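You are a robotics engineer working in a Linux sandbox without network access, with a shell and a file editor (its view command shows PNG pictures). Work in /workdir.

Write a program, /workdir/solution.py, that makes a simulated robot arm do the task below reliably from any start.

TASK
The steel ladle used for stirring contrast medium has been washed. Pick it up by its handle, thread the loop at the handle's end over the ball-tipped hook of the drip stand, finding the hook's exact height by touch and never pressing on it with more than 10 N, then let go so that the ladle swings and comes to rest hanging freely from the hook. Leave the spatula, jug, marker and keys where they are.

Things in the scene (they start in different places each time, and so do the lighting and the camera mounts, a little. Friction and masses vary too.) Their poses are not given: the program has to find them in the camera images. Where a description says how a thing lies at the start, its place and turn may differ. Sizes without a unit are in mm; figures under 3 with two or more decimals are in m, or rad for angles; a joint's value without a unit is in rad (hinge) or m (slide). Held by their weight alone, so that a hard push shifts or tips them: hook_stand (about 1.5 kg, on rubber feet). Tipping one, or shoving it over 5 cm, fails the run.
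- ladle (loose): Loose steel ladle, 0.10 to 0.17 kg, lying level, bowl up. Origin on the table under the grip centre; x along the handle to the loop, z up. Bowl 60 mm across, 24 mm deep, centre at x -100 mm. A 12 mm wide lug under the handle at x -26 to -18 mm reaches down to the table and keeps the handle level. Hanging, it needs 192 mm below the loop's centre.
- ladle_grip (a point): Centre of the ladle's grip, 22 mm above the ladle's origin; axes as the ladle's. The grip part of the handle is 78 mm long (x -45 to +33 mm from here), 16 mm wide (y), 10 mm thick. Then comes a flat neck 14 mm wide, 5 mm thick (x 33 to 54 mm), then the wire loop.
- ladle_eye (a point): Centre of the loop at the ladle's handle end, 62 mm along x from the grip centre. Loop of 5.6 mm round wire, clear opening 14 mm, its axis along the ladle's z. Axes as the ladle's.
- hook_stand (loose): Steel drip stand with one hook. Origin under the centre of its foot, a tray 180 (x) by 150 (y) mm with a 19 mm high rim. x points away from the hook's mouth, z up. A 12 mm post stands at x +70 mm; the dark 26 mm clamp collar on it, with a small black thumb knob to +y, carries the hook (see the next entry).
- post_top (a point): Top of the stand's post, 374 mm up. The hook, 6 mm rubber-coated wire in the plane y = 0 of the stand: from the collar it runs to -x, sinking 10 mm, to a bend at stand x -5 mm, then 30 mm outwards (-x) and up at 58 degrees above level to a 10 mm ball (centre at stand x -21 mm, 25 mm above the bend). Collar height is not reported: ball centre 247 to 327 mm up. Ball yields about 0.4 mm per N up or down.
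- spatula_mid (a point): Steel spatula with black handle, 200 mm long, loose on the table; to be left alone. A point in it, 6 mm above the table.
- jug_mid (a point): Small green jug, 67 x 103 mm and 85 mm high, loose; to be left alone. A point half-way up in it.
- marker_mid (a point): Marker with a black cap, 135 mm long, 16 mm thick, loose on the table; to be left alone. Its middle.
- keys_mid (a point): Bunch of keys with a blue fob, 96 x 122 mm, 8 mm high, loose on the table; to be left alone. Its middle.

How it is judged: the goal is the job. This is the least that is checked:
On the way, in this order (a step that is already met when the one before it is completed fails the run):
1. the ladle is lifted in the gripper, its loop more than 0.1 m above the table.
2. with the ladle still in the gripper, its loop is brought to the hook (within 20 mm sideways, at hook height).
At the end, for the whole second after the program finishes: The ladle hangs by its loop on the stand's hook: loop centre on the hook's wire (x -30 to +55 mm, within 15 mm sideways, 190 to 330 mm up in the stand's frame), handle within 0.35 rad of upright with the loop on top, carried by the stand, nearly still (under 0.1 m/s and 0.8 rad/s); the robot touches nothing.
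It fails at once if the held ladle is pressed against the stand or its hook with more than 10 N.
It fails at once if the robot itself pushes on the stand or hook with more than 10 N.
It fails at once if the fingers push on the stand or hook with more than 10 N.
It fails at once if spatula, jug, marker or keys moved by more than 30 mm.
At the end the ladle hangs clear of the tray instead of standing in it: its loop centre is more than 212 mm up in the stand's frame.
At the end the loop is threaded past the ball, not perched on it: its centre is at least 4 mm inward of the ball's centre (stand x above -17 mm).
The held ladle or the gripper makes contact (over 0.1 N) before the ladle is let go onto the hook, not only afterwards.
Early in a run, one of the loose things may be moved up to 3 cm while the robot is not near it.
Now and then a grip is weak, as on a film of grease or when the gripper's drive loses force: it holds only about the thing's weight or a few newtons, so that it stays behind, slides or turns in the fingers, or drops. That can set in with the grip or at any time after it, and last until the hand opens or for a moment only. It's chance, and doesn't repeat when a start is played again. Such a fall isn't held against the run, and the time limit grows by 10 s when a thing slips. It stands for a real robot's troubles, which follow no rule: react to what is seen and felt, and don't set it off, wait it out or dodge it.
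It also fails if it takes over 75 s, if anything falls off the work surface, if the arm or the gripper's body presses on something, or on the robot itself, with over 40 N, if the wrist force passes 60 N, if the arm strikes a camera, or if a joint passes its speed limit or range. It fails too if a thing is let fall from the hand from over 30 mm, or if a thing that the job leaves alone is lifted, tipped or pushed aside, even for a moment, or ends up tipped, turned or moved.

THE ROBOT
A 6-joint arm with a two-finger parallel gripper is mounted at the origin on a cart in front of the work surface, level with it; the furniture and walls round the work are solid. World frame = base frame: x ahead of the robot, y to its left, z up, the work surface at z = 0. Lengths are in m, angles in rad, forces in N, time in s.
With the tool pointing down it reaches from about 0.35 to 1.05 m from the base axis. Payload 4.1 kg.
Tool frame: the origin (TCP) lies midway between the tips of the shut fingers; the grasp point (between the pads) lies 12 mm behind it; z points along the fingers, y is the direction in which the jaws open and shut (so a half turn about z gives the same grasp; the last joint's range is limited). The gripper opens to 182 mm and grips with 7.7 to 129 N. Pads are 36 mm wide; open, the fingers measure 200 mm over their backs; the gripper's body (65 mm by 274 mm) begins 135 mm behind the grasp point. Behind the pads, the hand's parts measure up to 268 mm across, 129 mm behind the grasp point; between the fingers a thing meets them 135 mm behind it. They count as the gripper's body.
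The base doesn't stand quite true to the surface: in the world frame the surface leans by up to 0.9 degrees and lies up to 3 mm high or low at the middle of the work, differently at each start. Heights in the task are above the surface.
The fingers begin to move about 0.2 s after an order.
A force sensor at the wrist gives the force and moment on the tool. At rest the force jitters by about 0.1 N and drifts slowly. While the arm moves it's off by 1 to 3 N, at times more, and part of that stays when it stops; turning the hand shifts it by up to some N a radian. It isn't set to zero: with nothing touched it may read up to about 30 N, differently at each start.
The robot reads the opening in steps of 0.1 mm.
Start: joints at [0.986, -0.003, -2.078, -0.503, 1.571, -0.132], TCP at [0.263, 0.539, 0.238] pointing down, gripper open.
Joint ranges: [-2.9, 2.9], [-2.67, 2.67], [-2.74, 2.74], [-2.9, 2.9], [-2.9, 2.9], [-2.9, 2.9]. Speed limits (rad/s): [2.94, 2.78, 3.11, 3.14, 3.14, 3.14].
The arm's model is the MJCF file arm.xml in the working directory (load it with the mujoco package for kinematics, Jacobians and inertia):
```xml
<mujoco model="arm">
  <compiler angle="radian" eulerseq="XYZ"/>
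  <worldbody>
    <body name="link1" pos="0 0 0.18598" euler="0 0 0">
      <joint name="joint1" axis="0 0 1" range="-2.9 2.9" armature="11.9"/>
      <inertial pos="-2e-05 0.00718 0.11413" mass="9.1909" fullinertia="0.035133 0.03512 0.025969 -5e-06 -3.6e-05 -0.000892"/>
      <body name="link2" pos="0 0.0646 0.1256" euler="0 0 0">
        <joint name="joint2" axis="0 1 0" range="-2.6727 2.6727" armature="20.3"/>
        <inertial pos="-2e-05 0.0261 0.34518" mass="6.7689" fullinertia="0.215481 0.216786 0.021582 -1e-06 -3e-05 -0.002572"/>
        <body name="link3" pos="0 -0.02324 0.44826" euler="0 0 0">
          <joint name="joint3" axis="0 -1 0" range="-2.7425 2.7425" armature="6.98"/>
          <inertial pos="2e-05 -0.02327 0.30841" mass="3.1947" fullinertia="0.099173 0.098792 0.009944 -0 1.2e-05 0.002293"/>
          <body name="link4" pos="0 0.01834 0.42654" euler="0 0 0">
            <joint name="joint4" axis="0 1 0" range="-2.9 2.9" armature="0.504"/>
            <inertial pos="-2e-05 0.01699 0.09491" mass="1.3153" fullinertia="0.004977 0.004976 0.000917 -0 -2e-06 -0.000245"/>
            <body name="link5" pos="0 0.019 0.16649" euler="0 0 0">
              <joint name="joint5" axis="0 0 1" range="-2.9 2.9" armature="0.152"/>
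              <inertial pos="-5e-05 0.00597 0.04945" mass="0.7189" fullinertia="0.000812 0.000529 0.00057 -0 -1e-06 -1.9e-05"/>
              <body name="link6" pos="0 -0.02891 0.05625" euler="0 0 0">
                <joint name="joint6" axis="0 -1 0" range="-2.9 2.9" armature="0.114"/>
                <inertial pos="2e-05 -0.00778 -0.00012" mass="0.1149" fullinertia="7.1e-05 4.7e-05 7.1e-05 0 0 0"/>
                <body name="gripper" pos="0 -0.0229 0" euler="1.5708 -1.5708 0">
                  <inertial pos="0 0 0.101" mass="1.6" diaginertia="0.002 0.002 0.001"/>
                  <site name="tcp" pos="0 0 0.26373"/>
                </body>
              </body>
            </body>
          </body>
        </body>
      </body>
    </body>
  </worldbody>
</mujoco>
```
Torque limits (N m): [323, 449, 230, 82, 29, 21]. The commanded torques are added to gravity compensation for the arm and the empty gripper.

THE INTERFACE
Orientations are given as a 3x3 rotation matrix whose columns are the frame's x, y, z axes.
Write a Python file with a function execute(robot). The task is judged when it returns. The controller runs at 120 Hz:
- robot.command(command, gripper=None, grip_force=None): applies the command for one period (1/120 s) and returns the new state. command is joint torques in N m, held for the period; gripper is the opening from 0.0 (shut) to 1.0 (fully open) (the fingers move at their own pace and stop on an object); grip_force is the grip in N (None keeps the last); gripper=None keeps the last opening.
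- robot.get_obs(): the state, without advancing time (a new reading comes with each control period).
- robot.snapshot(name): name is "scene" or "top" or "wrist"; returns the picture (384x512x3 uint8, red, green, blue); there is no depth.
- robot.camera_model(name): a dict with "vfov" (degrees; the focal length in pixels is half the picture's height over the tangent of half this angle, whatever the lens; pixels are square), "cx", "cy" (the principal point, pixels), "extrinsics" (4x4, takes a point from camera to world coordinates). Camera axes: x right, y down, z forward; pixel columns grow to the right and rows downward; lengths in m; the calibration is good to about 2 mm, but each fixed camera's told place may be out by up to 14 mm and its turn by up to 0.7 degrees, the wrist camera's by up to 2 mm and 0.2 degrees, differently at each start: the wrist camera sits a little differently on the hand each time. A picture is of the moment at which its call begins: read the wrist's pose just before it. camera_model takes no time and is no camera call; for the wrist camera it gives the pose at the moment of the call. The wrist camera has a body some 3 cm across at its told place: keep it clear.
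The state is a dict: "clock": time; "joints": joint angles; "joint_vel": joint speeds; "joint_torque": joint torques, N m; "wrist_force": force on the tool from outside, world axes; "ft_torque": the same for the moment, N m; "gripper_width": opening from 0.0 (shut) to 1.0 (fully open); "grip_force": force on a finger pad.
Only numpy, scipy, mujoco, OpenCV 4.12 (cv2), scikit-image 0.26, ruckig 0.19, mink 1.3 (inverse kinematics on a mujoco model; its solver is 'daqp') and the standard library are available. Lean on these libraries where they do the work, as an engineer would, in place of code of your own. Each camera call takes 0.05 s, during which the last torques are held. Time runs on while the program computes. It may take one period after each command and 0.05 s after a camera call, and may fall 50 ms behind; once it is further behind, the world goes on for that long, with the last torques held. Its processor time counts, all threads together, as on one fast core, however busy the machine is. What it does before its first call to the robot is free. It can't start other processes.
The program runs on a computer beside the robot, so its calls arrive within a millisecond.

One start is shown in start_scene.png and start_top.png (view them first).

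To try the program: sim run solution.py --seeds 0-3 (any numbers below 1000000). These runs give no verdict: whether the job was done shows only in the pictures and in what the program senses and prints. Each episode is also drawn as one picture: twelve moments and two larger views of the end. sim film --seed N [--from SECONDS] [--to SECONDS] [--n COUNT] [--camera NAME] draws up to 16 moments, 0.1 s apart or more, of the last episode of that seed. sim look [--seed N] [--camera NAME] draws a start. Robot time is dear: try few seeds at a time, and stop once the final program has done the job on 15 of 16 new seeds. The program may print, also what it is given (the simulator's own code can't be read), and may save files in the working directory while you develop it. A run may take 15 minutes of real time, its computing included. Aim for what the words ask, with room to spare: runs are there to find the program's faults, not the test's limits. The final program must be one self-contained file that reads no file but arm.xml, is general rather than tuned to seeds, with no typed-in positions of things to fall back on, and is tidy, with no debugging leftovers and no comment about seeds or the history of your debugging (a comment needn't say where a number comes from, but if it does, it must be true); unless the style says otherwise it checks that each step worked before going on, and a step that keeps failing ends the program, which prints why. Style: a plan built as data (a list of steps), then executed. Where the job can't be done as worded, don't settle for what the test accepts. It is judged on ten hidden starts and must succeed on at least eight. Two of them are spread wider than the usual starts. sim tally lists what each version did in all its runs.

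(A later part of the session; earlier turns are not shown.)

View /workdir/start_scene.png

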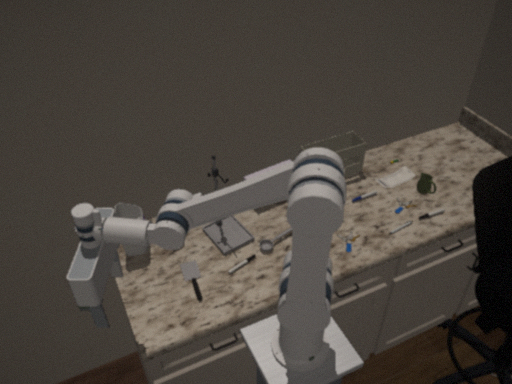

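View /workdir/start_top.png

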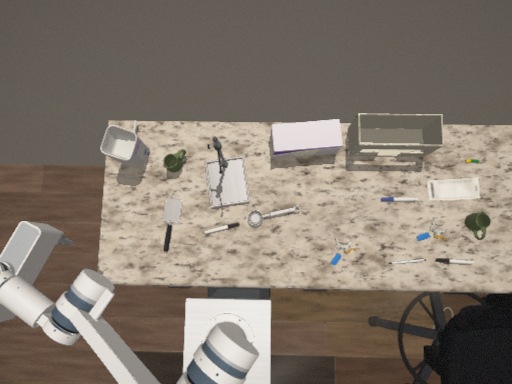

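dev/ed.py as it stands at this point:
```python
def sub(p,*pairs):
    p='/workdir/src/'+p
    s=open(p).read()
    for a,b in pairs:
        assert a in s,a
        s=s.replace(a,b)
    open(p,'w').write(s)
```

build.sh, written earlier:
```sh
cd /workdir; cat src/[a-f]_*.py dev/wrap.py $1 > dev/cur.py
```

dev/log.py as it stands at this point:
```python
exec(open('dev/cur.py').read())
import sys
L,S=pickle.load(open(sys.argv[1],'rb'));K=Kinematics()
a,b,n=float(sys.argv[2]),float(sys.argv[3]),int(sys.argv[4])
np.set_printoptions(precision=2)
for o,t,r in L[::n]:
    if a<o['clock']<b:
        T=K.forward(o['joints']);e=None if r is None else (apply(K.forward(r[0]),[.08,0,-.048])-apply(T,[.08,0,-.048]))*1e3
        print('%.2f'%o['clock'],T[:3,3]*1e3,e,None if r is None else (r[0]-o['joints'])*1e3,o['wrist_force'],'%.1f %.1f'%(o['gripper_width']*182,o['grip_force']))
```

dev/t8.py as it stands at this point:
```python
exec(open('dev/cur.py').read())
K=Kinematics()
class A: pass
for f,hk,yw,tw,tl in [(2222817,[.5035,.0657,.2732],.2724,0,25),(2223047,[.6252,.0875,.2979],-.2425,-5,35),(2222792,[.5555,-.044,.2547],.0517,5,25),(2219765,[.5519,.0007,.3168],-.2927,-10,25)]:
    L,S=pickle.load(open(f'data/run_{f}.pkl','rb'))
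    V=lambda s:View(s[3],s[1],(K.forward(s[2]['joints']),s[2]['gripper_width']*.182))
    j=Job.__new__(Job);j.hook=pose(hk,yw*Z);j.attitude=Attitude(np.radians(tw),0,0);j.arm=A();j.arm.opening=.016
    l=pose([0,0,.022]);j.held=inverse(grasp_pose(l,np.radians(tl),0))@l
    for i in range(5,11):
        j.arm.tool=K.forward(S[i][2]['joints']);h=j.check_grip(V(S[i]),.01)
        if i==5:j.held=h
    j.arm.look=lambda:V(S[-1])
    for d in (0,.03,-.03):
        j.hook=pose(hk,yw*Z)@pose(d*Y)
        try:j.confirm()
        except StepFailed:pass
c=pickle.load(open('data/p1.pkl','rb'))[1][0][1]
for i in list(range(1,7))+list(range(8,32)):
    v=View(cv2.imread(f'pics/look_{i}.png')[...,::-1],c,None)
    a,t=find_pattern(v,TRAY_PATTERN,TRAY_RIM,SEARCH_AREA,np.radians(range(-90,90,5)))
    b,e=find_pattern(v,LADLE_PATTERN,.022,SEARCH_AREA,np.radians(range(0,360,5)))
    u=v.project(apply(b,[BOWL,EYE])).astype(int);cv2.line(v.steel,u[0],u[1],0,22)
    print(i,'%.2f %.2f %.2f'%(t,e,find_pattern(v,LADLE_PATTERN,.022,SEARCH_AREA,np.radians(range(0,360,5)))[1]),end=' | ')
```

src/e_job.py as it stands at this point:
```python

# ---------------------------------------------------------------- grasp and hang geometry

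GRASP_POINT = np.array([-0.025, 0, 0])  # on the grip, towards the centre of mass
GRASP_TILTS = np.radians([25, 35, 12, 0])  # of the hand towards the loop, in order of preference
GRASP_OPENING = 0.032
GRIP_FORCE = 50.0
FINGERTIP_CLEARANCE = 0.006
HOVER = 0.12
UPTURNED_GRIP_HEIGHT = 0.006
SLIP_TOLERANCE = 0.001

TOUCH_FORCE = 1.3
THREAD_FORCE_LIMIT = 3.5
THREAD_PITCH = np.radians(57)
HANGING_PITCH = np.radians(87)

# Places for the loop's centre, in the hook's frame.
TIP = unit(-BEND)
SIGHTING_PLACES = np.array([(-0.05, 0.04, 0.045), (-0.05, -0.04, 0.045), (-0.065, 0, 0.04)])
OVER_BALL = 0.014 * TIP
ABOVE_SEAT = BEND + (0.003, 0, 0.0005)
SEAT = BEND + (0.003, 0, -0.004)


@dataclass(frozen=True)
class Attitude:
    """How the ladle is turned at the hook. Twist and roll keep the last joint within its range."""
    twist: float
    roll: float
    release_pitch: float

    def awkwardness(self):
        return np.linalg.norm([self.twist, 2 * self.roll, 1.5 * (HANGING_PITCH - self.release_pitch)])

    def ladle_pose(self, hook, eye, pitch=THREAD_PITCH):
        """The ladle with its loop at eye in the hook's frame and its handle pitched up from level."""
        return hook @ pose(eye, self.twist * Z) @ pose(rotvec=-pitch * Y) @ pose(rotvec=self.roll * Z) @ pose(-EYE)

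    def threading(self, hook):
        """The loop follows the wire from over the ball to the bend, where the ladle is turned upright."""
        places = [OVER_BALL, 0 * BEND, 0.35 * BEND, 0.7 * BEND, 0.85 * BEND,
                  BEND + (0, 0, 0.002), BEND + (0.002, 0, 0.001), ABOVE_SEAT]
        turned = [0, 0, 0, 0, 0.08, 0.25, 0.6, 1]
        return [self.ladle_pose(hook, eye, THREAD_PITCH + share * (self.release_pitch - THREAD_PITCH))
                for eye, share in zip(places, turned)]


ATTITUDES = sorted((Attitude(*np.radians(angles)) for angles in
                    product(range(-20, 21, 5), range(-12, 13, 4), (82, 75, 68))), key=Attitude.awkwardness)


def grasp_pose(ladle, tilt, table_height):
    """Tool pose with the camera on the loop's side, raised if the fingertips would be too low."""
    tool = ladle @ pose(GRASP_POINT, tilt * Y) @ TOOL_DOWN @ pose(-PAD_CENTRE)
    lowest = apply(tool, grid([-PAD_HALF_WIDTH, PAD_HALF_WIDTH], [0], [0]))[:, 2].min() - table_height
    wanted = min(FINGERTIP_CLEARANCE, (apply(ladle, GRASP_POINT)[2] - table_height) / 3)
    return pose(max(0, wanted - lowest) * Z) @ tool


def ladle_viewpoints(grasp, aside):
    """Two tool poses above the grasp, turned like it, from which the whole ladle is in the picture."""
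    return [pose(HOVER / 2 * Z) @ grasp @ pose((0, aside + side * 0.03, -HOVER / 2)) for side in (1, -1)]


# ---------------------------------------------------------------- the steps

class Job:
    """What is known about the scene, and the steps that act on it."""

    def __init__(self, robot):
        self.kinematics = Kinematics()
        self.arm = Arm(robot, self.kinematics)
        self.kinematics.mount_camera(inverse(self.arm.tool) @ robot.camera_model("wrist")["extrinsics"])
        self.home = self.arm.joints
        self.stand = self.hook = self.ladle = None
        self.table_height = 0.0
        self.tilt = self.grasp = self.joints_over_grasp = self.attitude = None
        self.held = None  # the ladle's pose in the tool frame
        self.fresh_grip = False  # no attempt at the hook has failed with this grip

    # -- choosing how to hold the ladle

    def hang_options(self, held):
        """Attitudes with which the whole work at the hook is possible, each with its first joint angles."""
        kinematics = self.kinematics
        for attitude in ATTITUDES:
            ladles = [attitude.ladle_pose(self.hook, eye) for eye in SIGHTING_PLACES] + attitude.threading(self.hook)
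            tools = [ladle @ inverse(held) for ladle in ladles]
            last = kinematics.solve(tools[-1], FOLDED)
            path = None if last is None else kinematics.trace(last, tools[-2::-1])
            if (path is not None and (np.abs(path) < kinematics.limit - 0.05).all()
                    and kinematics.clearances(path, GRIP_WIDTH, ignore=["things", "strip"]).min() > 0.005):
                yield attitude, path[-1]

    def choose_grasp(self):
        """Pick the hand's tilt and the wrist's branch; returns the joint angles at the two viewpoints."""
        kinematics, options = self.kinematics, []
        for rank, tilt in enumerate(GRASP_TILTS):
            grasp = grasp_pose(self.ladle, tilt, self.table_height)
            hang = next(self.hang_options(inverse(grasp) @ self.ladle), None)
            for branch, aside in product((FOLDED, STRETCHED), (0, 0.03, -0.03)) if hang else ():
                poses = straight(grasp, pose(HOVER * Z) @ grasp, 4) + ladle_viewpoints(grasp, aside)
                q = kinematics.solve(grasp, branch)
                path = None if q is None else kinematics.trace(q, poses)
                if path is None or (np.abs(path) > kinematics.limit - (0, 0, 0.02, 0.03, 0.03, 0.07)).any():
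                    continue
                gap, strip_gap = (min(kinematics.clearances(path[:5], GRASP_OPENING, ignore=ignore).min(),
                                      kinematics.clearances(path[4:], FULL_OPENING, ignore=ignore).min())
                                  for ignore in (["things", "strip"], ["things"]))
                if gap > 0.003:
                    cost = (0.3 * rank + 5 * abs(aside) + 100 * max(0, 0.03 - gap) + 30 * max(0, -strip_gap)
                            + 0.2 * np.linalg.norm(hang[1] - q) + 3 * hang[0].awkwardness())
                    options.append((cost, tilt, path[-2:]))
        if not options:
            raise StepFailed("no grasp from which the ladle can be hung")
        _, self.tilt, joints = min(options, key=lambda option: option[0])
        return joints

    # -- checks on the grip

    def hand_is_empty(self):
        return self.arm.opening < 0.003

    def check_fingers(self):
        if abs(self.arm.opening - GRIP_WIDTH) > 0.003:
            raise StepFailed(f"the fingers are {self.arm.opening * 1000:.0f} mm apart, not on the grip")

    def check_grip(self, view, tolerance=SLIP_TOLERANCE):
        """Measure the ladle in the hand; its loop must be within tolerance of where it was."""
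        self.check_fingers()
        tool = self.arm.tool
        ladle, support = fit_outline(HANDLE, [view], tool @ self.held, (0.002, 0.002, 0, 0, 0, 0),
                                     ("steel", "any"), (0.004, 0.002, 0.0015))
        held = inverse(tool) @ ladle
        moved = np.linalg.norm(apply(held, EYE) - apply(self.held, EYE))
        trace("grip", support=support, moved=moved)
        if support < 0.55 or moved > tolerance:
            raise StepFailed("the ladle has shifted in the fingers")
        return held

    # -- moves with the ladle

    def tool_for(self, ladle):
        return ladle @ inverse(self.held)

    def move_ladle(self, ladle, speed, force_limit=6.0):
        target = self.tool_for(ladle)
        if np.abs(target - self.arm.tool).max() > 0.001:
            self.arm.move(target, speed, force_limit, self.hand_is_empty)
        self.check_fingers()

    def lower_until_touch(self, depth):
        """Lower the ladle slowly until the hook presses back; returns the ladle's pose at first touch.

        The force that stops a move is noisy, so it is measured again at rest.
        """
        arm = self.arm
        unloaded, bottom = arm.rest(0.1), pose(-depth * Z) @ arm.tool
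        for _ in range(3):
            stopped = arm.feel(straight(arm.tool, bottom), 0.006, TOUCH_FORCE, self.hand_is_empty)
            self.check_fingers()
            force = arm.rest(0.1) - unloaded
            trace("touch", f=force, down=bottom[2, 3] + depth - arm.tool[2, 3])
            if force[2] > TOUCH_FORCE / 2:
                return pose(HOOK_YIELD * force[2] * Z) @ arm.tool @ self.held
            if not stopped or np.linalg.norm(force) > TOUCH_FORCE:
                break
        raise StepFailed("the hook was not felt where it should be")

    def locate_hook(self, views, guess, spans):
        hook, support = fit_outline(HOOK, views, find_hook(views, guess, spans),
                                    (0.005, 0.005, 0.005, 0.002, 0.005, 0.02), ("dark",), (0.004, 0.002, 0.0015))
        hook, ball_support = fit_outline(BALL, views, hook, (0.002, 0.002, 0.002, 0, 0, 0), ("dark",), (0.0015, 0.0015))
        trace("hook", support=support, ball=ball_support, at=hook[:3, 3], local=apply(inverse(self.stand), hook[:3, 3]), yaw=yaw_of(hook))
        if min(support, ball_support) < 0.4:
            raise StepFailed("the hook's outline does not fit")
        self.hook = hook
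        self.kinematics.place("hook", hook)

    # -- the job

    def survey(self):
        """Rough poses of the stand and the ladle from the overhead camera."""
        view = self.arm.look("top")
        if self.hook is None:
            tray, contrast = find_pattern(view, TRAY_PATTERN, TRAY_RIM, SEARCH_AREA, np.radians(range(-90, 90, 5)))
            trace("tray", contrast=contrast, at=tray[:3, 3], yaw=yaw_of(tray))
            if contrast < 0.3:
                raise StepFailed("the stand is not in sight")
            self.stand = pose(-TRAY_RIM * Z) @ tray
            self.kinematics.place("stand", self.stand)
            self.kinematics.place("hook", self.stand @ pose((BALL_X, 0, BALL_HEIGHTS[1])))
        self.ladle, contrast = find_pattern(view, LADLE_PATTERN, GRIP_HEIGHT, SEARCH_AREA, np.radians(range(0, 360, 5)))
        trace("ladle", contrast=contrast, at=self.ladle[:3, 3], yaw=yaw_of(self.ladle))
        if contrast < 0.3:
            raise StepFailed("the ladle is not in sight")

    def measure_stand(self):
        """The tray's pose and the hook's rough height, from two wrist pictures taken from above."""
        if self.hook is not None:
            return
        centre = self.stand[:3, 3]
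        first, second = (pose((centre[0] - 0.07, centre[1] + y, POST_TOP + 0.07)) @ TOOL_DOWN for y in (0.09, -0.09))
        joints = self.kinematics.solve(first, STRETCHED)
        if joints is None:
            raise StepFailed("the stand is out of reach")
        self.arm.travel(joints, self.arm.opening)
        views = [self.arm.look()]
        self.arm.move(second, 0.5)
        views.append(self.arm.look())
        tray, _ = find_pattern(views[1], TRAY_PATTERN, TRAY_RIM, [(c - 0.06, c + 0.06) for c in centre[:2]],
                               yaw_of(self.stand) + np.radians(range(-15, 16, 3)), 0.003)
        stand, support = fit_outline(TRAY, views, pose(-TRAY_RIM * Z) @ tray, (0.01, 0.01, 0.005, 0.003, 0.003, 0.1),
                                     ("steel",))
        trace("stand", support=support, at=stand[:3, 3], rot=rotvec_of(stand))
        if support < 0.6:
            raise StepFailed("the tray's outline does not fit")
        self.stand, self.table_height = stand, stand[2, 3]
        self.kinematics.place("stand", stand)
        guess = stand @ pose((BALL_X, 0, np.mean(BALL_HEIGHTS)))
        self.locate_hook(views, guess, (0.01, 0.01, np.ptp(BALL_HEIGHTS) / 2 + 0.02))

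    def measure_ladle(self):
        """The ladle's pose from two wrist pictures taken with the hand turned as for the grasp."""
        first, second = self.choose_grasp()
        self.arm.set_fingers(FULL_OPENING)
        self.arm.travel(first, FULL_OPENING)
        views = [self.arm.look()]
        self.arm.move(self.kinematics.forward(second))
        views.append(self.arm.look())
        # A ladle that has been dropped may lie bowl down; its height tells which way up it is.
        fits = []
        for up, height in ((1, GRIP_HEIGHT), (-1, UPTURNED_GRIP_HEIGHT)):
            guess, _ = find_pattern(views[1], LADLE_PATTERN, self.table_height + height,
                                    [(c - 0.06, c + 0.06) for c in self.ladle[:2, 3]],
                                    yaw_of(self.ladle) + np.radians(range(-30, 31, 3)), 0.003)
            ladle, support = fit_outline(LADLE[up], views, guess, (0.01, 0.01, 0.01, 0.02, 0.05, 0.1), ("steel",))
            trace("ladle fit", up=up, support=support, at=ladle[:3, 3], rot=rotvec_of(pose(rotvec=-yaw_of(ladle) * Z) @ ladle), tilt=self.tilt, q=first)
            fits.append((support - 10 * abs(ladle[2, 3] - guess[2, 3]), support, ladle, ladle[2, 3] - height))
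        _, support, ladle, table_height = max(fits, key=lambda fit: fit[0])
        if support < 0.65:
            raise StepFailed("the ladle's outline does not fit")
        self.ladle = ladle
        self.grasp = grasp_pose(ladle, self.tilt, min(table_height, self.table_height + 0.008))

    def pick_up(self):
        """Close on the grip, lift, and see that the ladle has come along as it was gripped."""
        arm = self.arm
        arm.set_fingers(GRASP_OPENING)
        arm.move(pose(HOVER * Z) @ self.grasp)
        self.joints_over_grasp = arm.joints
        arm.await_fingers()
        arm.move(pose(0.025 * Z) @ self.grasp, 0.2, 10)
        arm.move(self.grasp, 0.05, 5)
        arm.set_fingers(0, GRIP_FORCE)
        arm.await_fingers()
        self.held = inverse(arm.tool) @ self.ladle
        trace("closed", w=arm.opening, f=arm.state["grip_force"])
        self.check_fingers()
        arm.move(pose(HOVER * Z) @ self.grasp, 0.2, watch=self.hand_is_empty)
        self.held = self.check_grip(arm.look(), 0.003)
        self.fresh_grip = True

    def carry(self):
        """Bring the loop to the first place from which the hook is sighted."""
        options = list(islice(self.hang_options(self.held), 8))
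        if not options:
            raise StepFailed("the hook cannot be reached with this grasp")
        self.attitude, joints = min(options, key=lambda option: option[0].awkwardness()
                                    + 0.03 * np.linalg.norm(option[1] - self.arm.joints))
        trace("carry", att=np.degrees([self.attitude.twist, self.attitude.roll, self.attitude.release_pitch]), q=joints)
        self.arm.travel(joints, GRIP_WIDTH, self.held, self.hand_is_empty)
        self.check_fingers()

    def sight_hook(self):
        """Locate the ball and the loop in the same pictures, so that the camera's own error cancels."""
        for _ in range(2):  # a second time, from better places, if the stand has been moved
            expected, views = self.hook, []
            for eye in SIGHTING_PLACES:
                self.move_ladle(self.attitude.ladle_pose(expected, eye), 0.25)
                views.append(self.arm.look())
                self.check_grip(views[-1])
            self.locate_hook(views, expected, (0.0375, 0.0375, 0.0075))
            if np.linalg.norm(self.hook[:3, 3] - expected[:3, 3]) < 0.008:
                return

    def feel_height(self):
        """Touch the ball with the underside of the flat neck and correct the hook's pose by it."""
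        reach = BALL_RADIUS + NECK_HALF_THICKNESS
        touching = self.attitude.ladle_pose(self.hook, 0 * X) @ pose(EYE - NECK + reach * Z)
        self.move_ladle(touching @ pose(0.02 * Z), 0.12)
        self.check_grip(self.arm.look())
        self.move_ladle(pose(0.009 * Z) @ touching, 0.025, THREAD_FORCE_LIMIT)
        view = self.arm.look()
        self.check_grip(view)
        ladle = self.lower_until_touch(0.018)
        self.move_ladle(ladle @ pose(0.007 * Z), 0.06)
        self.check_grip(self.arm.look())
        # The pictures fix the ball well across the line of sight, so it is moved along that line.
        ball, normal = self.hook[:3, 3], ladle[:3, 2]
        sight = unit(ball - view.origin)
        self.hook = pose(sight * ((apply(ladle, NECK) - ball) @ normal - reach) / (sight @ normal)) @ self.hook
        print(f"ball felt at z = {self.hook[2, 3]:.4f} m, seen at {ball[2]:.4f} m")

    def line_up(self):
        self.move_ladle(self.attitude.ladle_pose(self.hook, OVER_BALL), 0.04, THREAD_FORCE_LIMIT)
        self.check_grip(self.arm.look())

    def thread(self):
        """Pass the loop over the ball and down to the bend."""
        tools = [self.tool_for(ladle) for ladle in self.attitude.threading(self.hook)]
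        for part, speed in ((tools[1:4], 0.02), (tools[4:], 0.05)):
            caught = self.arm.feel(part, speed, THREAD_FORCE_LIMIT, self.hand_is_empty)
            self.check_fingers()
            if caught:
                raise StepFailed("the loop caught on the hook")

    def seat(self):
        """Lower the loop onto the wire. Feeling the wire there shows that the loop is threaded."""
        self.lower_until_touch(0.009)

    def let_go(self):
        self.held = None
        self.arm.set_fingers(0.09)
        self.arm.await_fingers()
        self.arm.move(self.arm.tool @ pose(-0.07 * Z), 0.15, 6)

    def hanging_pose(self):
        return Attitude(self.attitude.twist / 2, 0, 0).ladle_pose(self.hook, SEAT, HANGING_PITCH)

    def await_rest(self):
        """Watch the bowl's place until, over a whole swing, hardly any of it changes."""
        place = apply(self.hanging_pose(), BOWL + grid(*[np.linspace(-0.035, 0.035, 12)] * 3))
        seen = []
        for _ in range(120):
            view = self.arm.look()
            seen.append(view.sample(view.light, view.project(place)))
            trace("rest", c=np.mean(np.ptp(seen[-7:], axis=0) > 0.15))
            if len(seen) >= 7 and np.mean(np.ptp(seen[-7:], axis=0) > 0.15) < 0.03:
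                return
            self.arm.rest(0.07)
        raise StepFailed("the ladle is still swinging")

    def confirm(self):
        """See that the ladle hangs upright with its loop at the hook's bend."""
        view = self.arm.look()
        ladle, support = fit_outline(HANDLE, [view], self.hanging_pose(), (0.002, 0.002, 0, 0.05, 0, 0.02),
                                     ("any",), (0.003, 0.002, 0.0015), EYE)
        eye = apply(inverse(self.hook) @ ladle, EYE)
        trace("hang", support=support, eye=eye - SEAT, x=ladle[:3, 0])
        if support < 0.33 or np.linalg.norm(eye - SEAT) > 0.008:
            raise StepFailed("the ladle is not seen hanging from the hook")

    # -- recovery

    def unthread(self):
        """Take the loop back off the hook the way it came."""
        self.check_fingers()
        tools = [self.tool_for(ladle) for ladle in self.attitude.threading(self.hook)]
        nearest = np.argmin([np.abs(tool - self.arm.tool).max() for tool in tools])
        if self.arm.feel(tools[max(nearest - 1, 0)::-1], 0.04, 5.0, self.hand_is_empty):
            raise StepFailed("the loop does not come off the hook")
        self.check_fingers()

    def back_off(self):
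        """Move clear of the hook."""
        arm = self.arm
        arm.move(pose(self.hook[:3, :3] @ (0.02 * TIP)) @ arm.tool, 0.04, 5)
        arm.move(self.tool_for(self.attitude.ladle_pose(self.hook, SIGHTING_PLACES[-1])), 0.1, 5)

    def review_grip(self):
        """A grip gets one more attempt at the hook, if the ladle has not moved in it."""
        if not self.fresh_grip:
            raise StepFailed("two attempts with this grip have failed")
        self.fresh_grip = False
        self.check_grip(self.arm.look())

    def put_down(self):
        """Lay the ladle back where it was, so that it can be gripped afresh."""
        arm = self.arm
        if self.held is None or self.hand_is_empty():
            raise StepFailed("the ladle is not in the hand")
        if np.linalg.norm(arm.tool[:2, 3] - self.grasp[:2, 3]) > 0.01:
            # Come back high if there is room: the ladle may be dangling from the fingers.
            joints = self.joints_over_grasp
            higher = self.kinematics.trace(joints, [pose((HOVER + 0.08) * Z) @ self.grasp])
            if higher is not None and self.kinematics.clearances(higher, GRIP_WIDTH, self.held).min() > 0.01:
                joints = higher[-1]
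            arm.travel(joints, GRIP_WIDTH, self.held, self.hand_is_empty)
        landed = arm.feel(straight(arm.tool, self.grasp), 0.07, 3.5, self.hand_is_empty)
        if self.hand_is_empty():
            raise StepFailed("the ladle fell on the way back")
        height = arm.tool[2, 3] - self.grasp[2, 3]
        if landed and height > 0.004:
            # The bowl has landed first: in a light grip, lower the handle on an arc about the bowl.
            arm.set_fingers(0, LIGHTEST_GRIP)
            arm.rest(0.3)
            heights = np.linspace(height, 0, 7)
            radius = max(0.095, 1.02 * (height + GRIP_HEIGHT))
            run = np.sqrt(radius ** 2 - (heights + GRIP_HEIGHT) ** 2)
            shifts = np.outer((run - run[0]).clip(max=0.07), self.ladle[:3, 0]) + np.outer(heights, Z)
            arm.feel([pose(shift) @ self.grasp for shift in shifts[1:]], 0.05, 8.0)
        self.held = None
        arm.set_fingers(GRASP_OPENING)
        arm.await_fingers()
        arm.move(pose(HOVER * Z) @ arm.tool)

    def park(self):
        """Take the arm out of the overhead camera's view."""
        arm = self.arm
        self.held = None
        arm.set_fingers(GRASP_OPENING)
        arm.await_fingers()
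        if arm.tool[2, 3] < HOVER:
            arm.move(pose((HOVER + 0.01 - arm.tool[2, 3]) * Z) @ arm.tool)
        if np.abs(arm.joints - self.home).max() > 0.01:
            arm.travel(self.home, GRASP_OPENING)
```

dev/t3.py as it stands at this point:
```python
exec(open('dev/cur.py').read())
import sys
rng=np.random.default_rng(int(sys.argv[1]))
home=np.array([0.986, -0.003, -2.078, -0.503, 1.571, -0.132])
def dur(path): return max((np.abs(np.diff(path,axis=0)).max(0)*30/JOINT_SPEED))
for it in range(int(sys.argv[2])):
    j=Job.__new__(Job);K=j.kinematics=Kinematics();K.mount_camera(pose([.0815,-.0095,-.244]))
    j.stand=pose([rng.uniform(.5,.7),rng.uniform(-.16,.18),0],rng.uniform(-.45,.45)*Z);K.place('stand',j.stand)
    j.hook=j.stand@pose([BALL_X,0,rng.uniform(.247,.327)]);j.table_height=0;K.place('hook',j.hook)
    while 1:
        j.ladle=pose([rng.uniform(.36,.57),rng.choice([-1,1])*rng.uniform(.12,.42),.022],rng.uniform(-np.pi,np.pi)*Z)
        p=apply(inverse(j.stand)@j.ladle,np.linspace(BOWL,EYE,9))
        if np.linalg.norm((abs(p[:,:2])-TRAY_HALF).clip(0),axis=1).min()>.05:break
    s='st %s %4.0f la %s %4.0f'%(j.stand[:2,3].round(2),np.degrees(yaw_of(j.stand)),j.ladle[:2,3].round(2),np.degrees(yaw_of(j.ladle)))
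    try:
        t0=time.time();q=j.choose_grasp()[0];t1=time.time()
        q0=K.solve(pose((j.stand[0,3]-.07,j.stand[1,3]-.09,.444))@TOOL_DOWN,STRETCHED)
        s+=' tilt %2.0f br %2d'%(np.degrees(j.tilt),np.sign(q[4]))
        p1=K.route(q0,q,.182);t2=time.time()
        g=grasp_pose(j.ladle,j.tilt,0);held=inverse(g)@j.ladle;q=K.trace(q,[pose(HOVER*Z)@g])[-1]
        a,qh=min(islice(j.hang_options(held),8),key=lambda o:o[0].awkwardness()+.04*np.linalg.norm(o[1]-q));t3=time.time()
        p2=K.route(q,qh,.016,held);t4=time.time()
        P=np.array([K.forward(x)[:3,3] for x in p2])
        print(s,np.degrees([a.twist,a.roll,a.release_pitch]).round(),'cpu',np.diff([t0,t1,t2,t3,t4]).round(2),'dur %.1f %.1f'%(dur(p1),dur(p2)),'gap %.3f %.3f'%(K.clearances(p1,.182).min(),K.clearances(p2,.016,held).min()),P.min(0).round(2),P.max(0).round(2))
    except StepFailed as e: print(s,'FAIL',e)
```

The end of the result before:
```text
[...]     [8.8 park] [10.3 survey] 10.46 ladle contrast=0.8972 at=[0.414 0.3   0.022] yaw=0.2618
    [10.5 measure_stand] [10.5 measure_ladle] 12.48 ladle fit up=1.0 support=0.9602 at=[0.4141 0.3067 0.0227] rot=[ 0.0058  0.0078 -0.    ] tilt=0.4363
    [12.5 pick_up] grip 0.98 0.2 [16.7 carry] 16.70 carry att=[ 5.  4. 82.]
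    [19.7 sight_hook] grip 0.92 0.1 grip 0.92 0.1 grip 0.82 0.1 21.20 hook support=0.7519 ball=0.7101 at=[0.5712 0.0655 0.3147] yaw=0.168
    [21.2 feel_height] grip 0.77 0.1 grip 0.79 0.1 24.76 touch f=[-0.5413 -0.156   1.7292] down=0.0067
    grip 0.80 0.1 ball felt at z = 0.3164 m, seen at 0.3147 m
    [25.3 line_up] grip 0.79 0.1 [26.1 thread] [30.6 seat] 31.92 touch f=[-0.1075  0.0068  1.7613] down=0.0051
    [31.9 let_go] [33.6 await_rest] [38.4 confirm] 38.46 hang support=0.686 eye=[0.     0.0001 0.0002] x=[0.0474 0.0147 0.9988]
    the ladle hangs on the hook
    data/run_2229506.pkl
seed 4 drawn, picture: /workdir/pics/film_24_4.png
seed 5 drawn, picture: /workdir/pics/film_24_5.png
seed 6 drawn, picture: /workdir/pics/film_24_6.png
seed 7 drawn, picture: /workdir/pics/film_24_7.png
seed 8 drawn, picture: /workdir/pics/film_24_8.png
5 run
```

```bash
cd /workdir; python dev/log.py data/run_2228730.pkl 9 14 20 | awk '{print $1,$(NF-1),$NF}' | tr '\n' '|'; python dev/log.py data/run_2229183.pkl 17 22 12 | sed -E 's/\] \[[^]]*\] \[[^]]*\] \[/] [/' | tail -32;  cat > dev/t9.py <<'E'
exec(open('dev/cur.py').read())
out=[]
for f in (2226087,2228730):
    L,S=pickle.load(open(f'data/run_{f}.pkl','rb'));a,b=S[0],S[-1]
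    A,B=View(a[3],a[1],None),View(b[3],b[1],None)
    d=np.maximum((B.steel-A.steel)/.7,np.abs(B.light-A.light)/.12).clip(0,1)*(B.steel/.6).clip(0,1)
    B.steel=d;T,c=find_pattern(B,LADLE_PATTERN,.025,SEARCH_AREA,np.radians(range(0,360,5)));print(T[:3,3],np.degrees(yaw_of(T)),c)
    cr=lambda i:cv2.resize(i[110:230,150:290],None,fx=4,fy=4,interpolation=cv2.INTER_CUBIC)
    out.append(np.hstack([cr(b[3][...,::-1]),cr(cv2.cvtColor((d*255).astype(np.uint8),cv2.COLOR_GRAY2BGR))]))
cv2.imwrite('m.png',np.vstack(out))
E
python dev/t9.py
```

View /workdir/m.png

```text
9.09 32.0 0.0|9.26 30.3 0.0|9.43 15.7 50.0|9.59 15.7 50.0|9.76 15.7 50.0|9.93 15.7 50.0|10.09 15.7 50.0|10.26 15.7 50.0|10.72 15.7 50.0|10.89 15.7 37.5|11.06 15.7 50.0|11.22 15.7 50.0|11.39 15.7 50.0|11.56 15.7 50.0|11.72 15.7 50.0|11.89 15.7 50.0|12.06 15.7 50.0|12.22 15.7 50.0|12.44 15.7 50.0|12.61 15.7 50.0|12.78 15.7 50.0|12.94 7.9 0.0|13.11 0.4 0.0|13.28 0.4 0.0|13.44 0.4 0.0|13.61 0.4 0.0|13.78 0.4 0.0|13.94 0.4 0.0|18.81 [492.87 124.58  93.57] [ 2.38 -6.55 -2.36] 17.2 48.0
18.91 [492.86 124.59  87.07] [ 2.18 -6.03 -1.99] 17.2 48.0
19.01 [492.85 124.58  80.57] [ 1.93 -6.12 -2.61] 17.2 48.0
19.11 [492.86 124.59  74.15] [ 2.4  -6.48 -2.81] 17.2 48.0
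19.21 [492.89 124.58  67.74] [ 2.24 -6.23 -2.34] 17.2 48.0
19.31 [492.89 124.58  61.34] [ 2.78 -6.68 -2.31] 17.2 48.0
19.41 [492.87 124.58  54.96] [ 2.29 -6.56 -1.98] 17.2 48.0
19.51 [492.86 124.58  48.62] [ 2.08 -6.68 -2.76] 17.2 48.0
19.61 [492.89 124.58  42.32] [ 2.74 -6.12 -2.28] 17.2 48.0
19.71 [492.88 124.58  35.99] [ 2.62 -5.98 -2.51] 17.2 48.0
19.81 [492.9  124.58  29.74] [ 2.6  -6.26 -2.31] 17.2 48.0
19.91 [492.87 124.58  23.45] [ 2.62 -6.48 -2.69] 17.2 48.0
20.01 [493.04 124.65  18.79] [ 0.15 -5.48  3.28] 17.0 48.5
20.11 [493.13 124.62  18.84] None None [ 2.38 -6.38  5.37] 17.0 48.5
20.21 [493.07 124.58  18.79] None None [ 2.28 -6.36 -1.74] 17.8 7.7
20.31 [493.06 124.57  18.79] None None [ 2.08 -6.37 -1.89] 17.8 7.7
20.41 [493.07 124.57  18.79] None None [ 2.05 -6.38 -1.99] 17.8 7.7
20.51 [493.06 124.58  18.77] [ 2.22 -6.42 -1.18] 17.8 7.7
20.61 [493.23 124.53  17.28] [ 0.78 -3.61 13.84] 17.8 7.9
20.71 [493.33 124.46  17.12] [-0.25 -5.04 12.1 ] 17.8 7.8
20.81 [493.33 124.47  17.12] None None [-0.22 -4.87 12.27] 17.8 7.8
20.91 [493.33 124.47  17.12] None None [-0.23 -4.93 12.3 ] 17.8 7.8
21.01 [493.23 124.37  17.03] None None [ 2.   -6.98 -1.3 ] 26.7 0.0
21.11 [493.25 124.38  17.04] None None [ 2.23 -6.52 -0.9 ] 31.4 0.0
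21.21 [493.25 124.36  17.03] None None [ 2.38 -6.84 -1.04] 31.9 0.0
21.31 [493.26 124.36  17.4 ] [ 2.29 -6.5  -3.04] 32.0 0.0
21.41 [493.31 124.35  28.1 ] [ 2.47 -5.99 -3.68] 32.0 0.0
21.51 [493.29 124.36  53.75] [ 1.85 -6.46 -1.99] 32.0 0.0
21.61 [493.22 124.37  82.34] [ 1.25 -6.62 -1.08] 32.0 0.0
21.71 [493.28 124.37 111.45] [ 1.59 -6.56 -0.58] 32.0 0.0
21.81 [493.23 124.38 132.58] [ 2.67 -5.98  1.42] 32.0 0.0
21.91 [493.19 124.37 136.98] [ 2.35 -6.32 -1.28] 32.0 0.0
[0.678 0.016 0.025] -40.00000000000002 0.7481675
[0.542 0.12  0.025] -10.000000000000002 0.76691115
```

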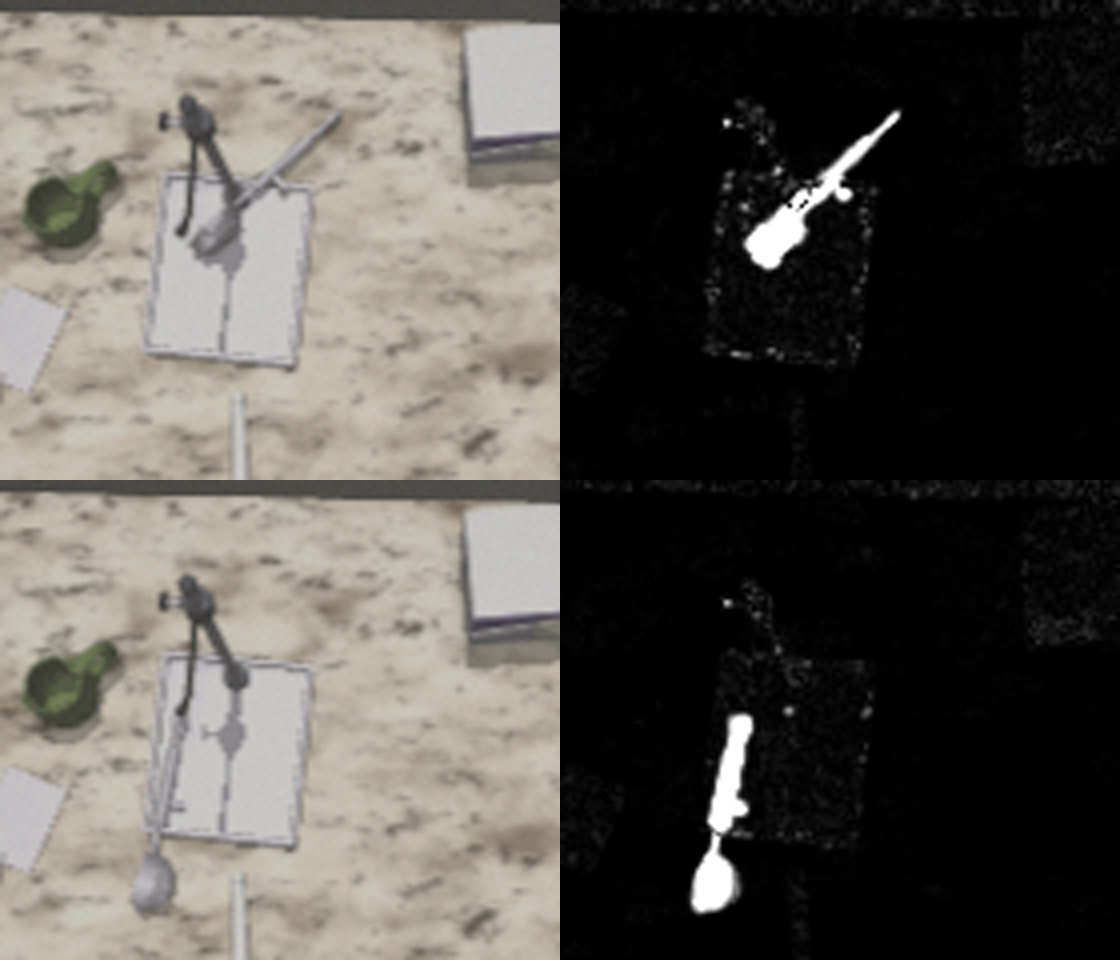

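```bash
cd /workdir; python - <<'E'
import sys;sys.path.insert(0,'/workdir/dev')
from ed import sub
s=open('src/e_job.py').read()
i=s.index("        # A ladle that has been dropped");k=s.index("    def pick_up")
s=s[:i]+'''        # A ladle that has been dropped may lie bowl down, with its grip close to the table.
        for up, height in ((1, GRIP_HEIGHT), (-1, UPTURNED_GRIP_HEIGHT)):
            guess, _ = find_pattern(views[1], LADLE_PATTERN, self.stand[2, 3] + height,
                                    [(c - 0.06, c + 0.06) for c in self.ladle[:2, 3]],
                                    yaw_of(self.ladle) + np.radians(range(-30, 31, 3)), 0.003)
            ladle, support = fit_outline(LADLE[up], views, guess, (0.01, 0.01, 0.01, 0.02, 0.05, 0.1), ("steel",))
            trace("ladle fit", up=up, support=support, at=ladle[:3, 3], tilt=self.tilt)
            if support > 0.65 and abs(ladle[2, 3] - guess[2, 3]) < 0.012:
                self.ladle, self.grasp = ladle, grasp_pose(ladle, self.tilt, height)
                return
        raise StepFailed("no ladle is seen lying flat on the counter there")

'''+s[k:]
open('src/e_job.py','w').write(s)
sub('e_job.py',('def grasp_pose(ladle, tilt, table_height):','def grasp_pose(ladle, tilt, grip_height=GRIP_HEIGHT):'),
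('''[:, 2].min() - table_height
    wanted = min(FINGERTIP_CLEARANCE, (apply(ladle, GRASP_POINT)[2] - table_height) / 3)
    return pose(max(0, wanted - lowest) * Z) @ tool''','''[:, 2].min()
    allowed = ladle[2, 3] - grip_height + min(FINGERTIP_CLEARANCE, grip_height / 3)
    return pose(max(0, allowed - lowest) * Z) @ tool'''),
('        self.table_height = 0.0\n',''),('grasp_pose(self.ladle, tilt, self.table_height)','grasp_pose(self.ladle, tilt)'),
('self.stand, self.table_height = stand, stand[2, 3]','self.stand = stand'),('(0.0375, 0.0375, 0.0075)','(0.0375, 0.0375, 0.015)'),
('"the ladle is not in sight"','"the ladle is not in sight on the counter"'),
('"no grasp from which the ladle can be hung"','"the best match for the ladle lies where no grasp is possible"'))
E
sed -i 's/grasp_pose(j.ladle,j.tilt,0)/grasp_pose(j.ladle,j.tilt)/' dev/t3.py
sh dev/build.sh; sim run dev/cur.py --seeds 24-25 | cut -c1-260;  sim run dev/cur.py --seeds 28 | cut -c1-260; echo '{"*":["line_up",0.55,0.4,22]}' > dev/faults.json; sh dev/build.sh dev/inj.py; sim run dev/cur.py --seeds 23 | cut -c1-260
```

```text
seed 24: ran (33.39 s, 1.55 s of it while the program computed)
  peaks (forces smoothed over 0.04 s; joint_speed as a share of its limit): {'wrist_N': 4.66, 'joint_speed': 0.69}
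  printed:
    [0.0 survey]  0.12 tray contrast=0.5617 at=[0.566 0.06  0.019] yaw=0.0
     0.25 ladle contrast=0.5989 at=[0.422 0.252 0.022] yaw=2.5307
    [0.2 measure_stand]  2.50 hook support=1.0 ball=1.0 at=[0.5558 0.0389 0.2953] yaw=0.0083
    [2.5 measure_ladle]  5.84 ladle fit up=1.0 support=0.9469 at=[0.455  0.2331 0.025 ] tilt=0.4363
    [5.8 pick_up] grip 0.89 1.5 [10.0 carry] 10.09 carry att=[10.  4. 82.]
    [12.3 sight_hook] grip 0.77 0.2 grip 0.82 0.1 grip 0.88 0.1 13.92 hook support=0.6316 ball=0.7391 at=[0.5563 0.0391 0.2945] yaw=0.0104
    [13.9 feel_height] grip 0.87 0.2 grip 0.89 0.1 17.54 touch f=[-0.8956 -0.0028  1.6171] down=0.0072
    grip 0.91 0.1 ball felt at z = 0.2958 m, seen at 0.2945 m
    [18.1 line_up] grip 0.82 0.1 [18.8 thread] [23.4 seat] 24.51 touch f=[-0.1788  0.2811  1.9395] down=0.004
    [24.5 let_go] [26.2 await_rest] [31.9 confirm] 31.99 hang support=0.6512 eye=[ 0.0001 -0.0004  0.0013] x=[0.0445 0.0051 0.999 ]
    the ladle hangs on the hook
    data/run_2231028.pkl
seed 25: ran (33.41 s, 1.26 s of it while the program computed)
  peaks (forces smoothed over 0.04 s; joint_speed as a share of its limit): {'wrist_N': 4.34, 'joint_speed': 0.62}
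  printed:
    [0.0 survey]  0.05 tray contrast=0.8217 at=[ 0.498 -0.136  0.019] yaw=-0.0873
     0.18 ladle contrast=0.79 at=[0.41  0.368 0.022] yaw=2.9671
    [0.2 measure_stand]  2.71 hook support=1.0 ball=1.0 at=[ 0.4947 -0.1272  0.2492] yaw=-0.0775
    [2.7 measure_ladle]  6.34 ladle fit up=1.0 support=0.9735 at=[0.4285 0.3753 0.0222] tilt=0.4363
    [6.3 pick_up] grip 0.98 1.2 [10.6 carry] 10.57 carry att=[ 0.  0. 82.]
    [12.7 sight_hook] grip 0.74 0.2 grip 0.97 0.1 grip 0.88 0.2 14.28 hook support=0.8148 ball=0.8261 at=[ 0.4801 -0.1077  0.2488] yaw=-0.0764
    grip 0.89 0.1 grip 0.92 0.1 grip 0.77 0.1 16.61 hook support=0.7176 ball=0.6812 at=[ 0.4813 -0.1076  0.2469] yaw=-0.0806
    [16.6 feel_height] grip 0.85 0.1 grip 0.82 0.1 20.15 touch f=[-0.6787  0.4551  1.416 ] down=0.0063
    grip 0.85 0.1 ball felt at z = 0.2487 m, seen at 0.2469 m
    [20.7 line_up] grip 0.82 0.2 [21.4 thread] [26.0 seat] 27.40 touch f=[0.2981 0.0597 2.0541] down=0.0053
    [27.4 let_go] [29.1 await_rest] [32.0 confirm] 32.01 hang support=0.7907 eye=[-0.      0.0001 -0.0001] x=[0.0511 0.0028 0.9987]
    the ladle hangs on the hook
    data/run_2230948.pkl
seed 24 drawn, picture: /workdir/pics/film_26_24.png
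seed 25 drawn, picture: /workdir/pics/film_26_25.png
2 run
seed 28: ran (32.89 s, 1.0 s of it while the program computed)
  peaks (forces smoothed over 0.04 s; joint_speed as a share of its limit): {'wrist_N': 4.62, 'joint_speed': 0.7}
  printed:
    [0.0 survey]  0.05 tray contrast=0.7823 at=[ 0.606 -0.012  0.019] yaw=-0.2618
     0.19 ladle contrast=0.7999 at=[0.494 0.392 0.022] yaw=-2.5307
    [0.2 measure_stand]  2.45 hook support=1.0 ball=1.0 at=[ 0.592  -0.0259  0.2552] yaw=-0.2803
    [2.5 measure_ladle]  5.80 ladle fit up=1.0 support=0.9513 at=[0.4791 0.3658 0.0245] tilt=0.4363
    [5.8 pick_up] grip 0.98 0.7 [10.0 carry] 10.07 carry att=[-10.  -4.  82.]
    [12.0 sight_hook] grip 0.80 0.1 grip 0.92 0.1 grip 0.85 0.1 13.57 hook support=0.8195 ball=0.8261 at=[ 0.592  -0.0264  0.2551] yaw=-0.283
    [13.6 feel_height] grip 0.80 0.1 grip 0.88 0.2 17.55 touch f=[-0.9432  0.0604  1.6444] down=0.0092
    grip 0.83 0.2 ball felt at z = 0.2553 m, seen at 0.2551 m
    [18.1 line_up] grip 0.85 0.0 [18.8 thread] [23.4 seat] 24.52 touch f=[-0.1602 -0.4728  1.8005] down=0.004
    [24.5 let_go] [26.2 await_rest] [31.5 confirm] 31.51 hang support=0.6163 eye=[ 0.0001 -0.0001  0.0015] x=[ 0.0425 -0.0267  0.9987]
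    the ladle hangs on the hook
    data/run_2231495.pkl
seed 28 drawn, picture: /workdir/pics/film_27_28.png
1 run
seed 23: ran (25.8 s, 1.18 s of it while the program computed)
  peaks (forces smoothed over 0.04 s; joint_speed as a share of its limit): {'wrist_N': 4.87, 'joint_speed': 0.7}
  printed:
    [0.0 survey] FAULT ['line_up', 0.55, 0.4, 22]
     0.12 tray contrast=0.9139 at=[0.646 0.068 0.019] yaw=-0.2618
     0.24 ladle contrast=0.9397 at=[ 0.51  -0.24   0.022] yaw=2.5307
    [0.2 measure_stand]  2.42 hook support=1.0 ball=1.0 at=[0.6183 0.085  0.3036] yaw=-0.2375
    [2.4 measure_ladle]  5.58 ladle fit up=1.0 support=0.9558 at=[ 0.5091 -0.2295  0.0281] tilt=0.4363
    [5.6 pick_up] grip 0.94 1.2 [9.8 carry]  9.79 carry att=[-5. -4. 82.]
    [11.8 sight_hook] grip 0.94 0.2 grip 0.88 0.2 grip 0.77 0.3 13.38 hook support=0.8444 ball=0.8696 at=[0.6042 0.0763 0.3024] yaw=-0.2371
    grip 0.89 0.3 grip 0.86 0.2 grip 0.66 0.1 15.47 hook support=0.8271 ball=0.8551 at=[0.6046 0.0761 0.3017] yaw=-0.2355
    [15.5 feel_height] grip 0.80 0.0 grip 0.72 0.1 19.99 touch f=[-0.5232  0.1471  1.4145] down=0.0124
    grip 0.75 0.0 ball felt at z = 0.3002 m, seen at 0.3017 m
    [20.5 line_up] grip 0.74 0.0 [21.2 thread] thread failed: the fingers are 0 mm apart, not on the grip
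    [22.0 unthread] unthread failed: the fingers are 0 mm apart, not on the grip
    [22.0 let_go] [23.6 await_rest] [24.4 confirm] 24.41 hang support=0.5 eye=[-0.0001 -0.0029 -0.0003] x=[ 0.026  -0.0822  0.9963]
    the ladle hangs on the hook
    data/run_2231821.pkl
seed 23 drawn, picture: /workdir/pics/film_28_23.png
1 run
```

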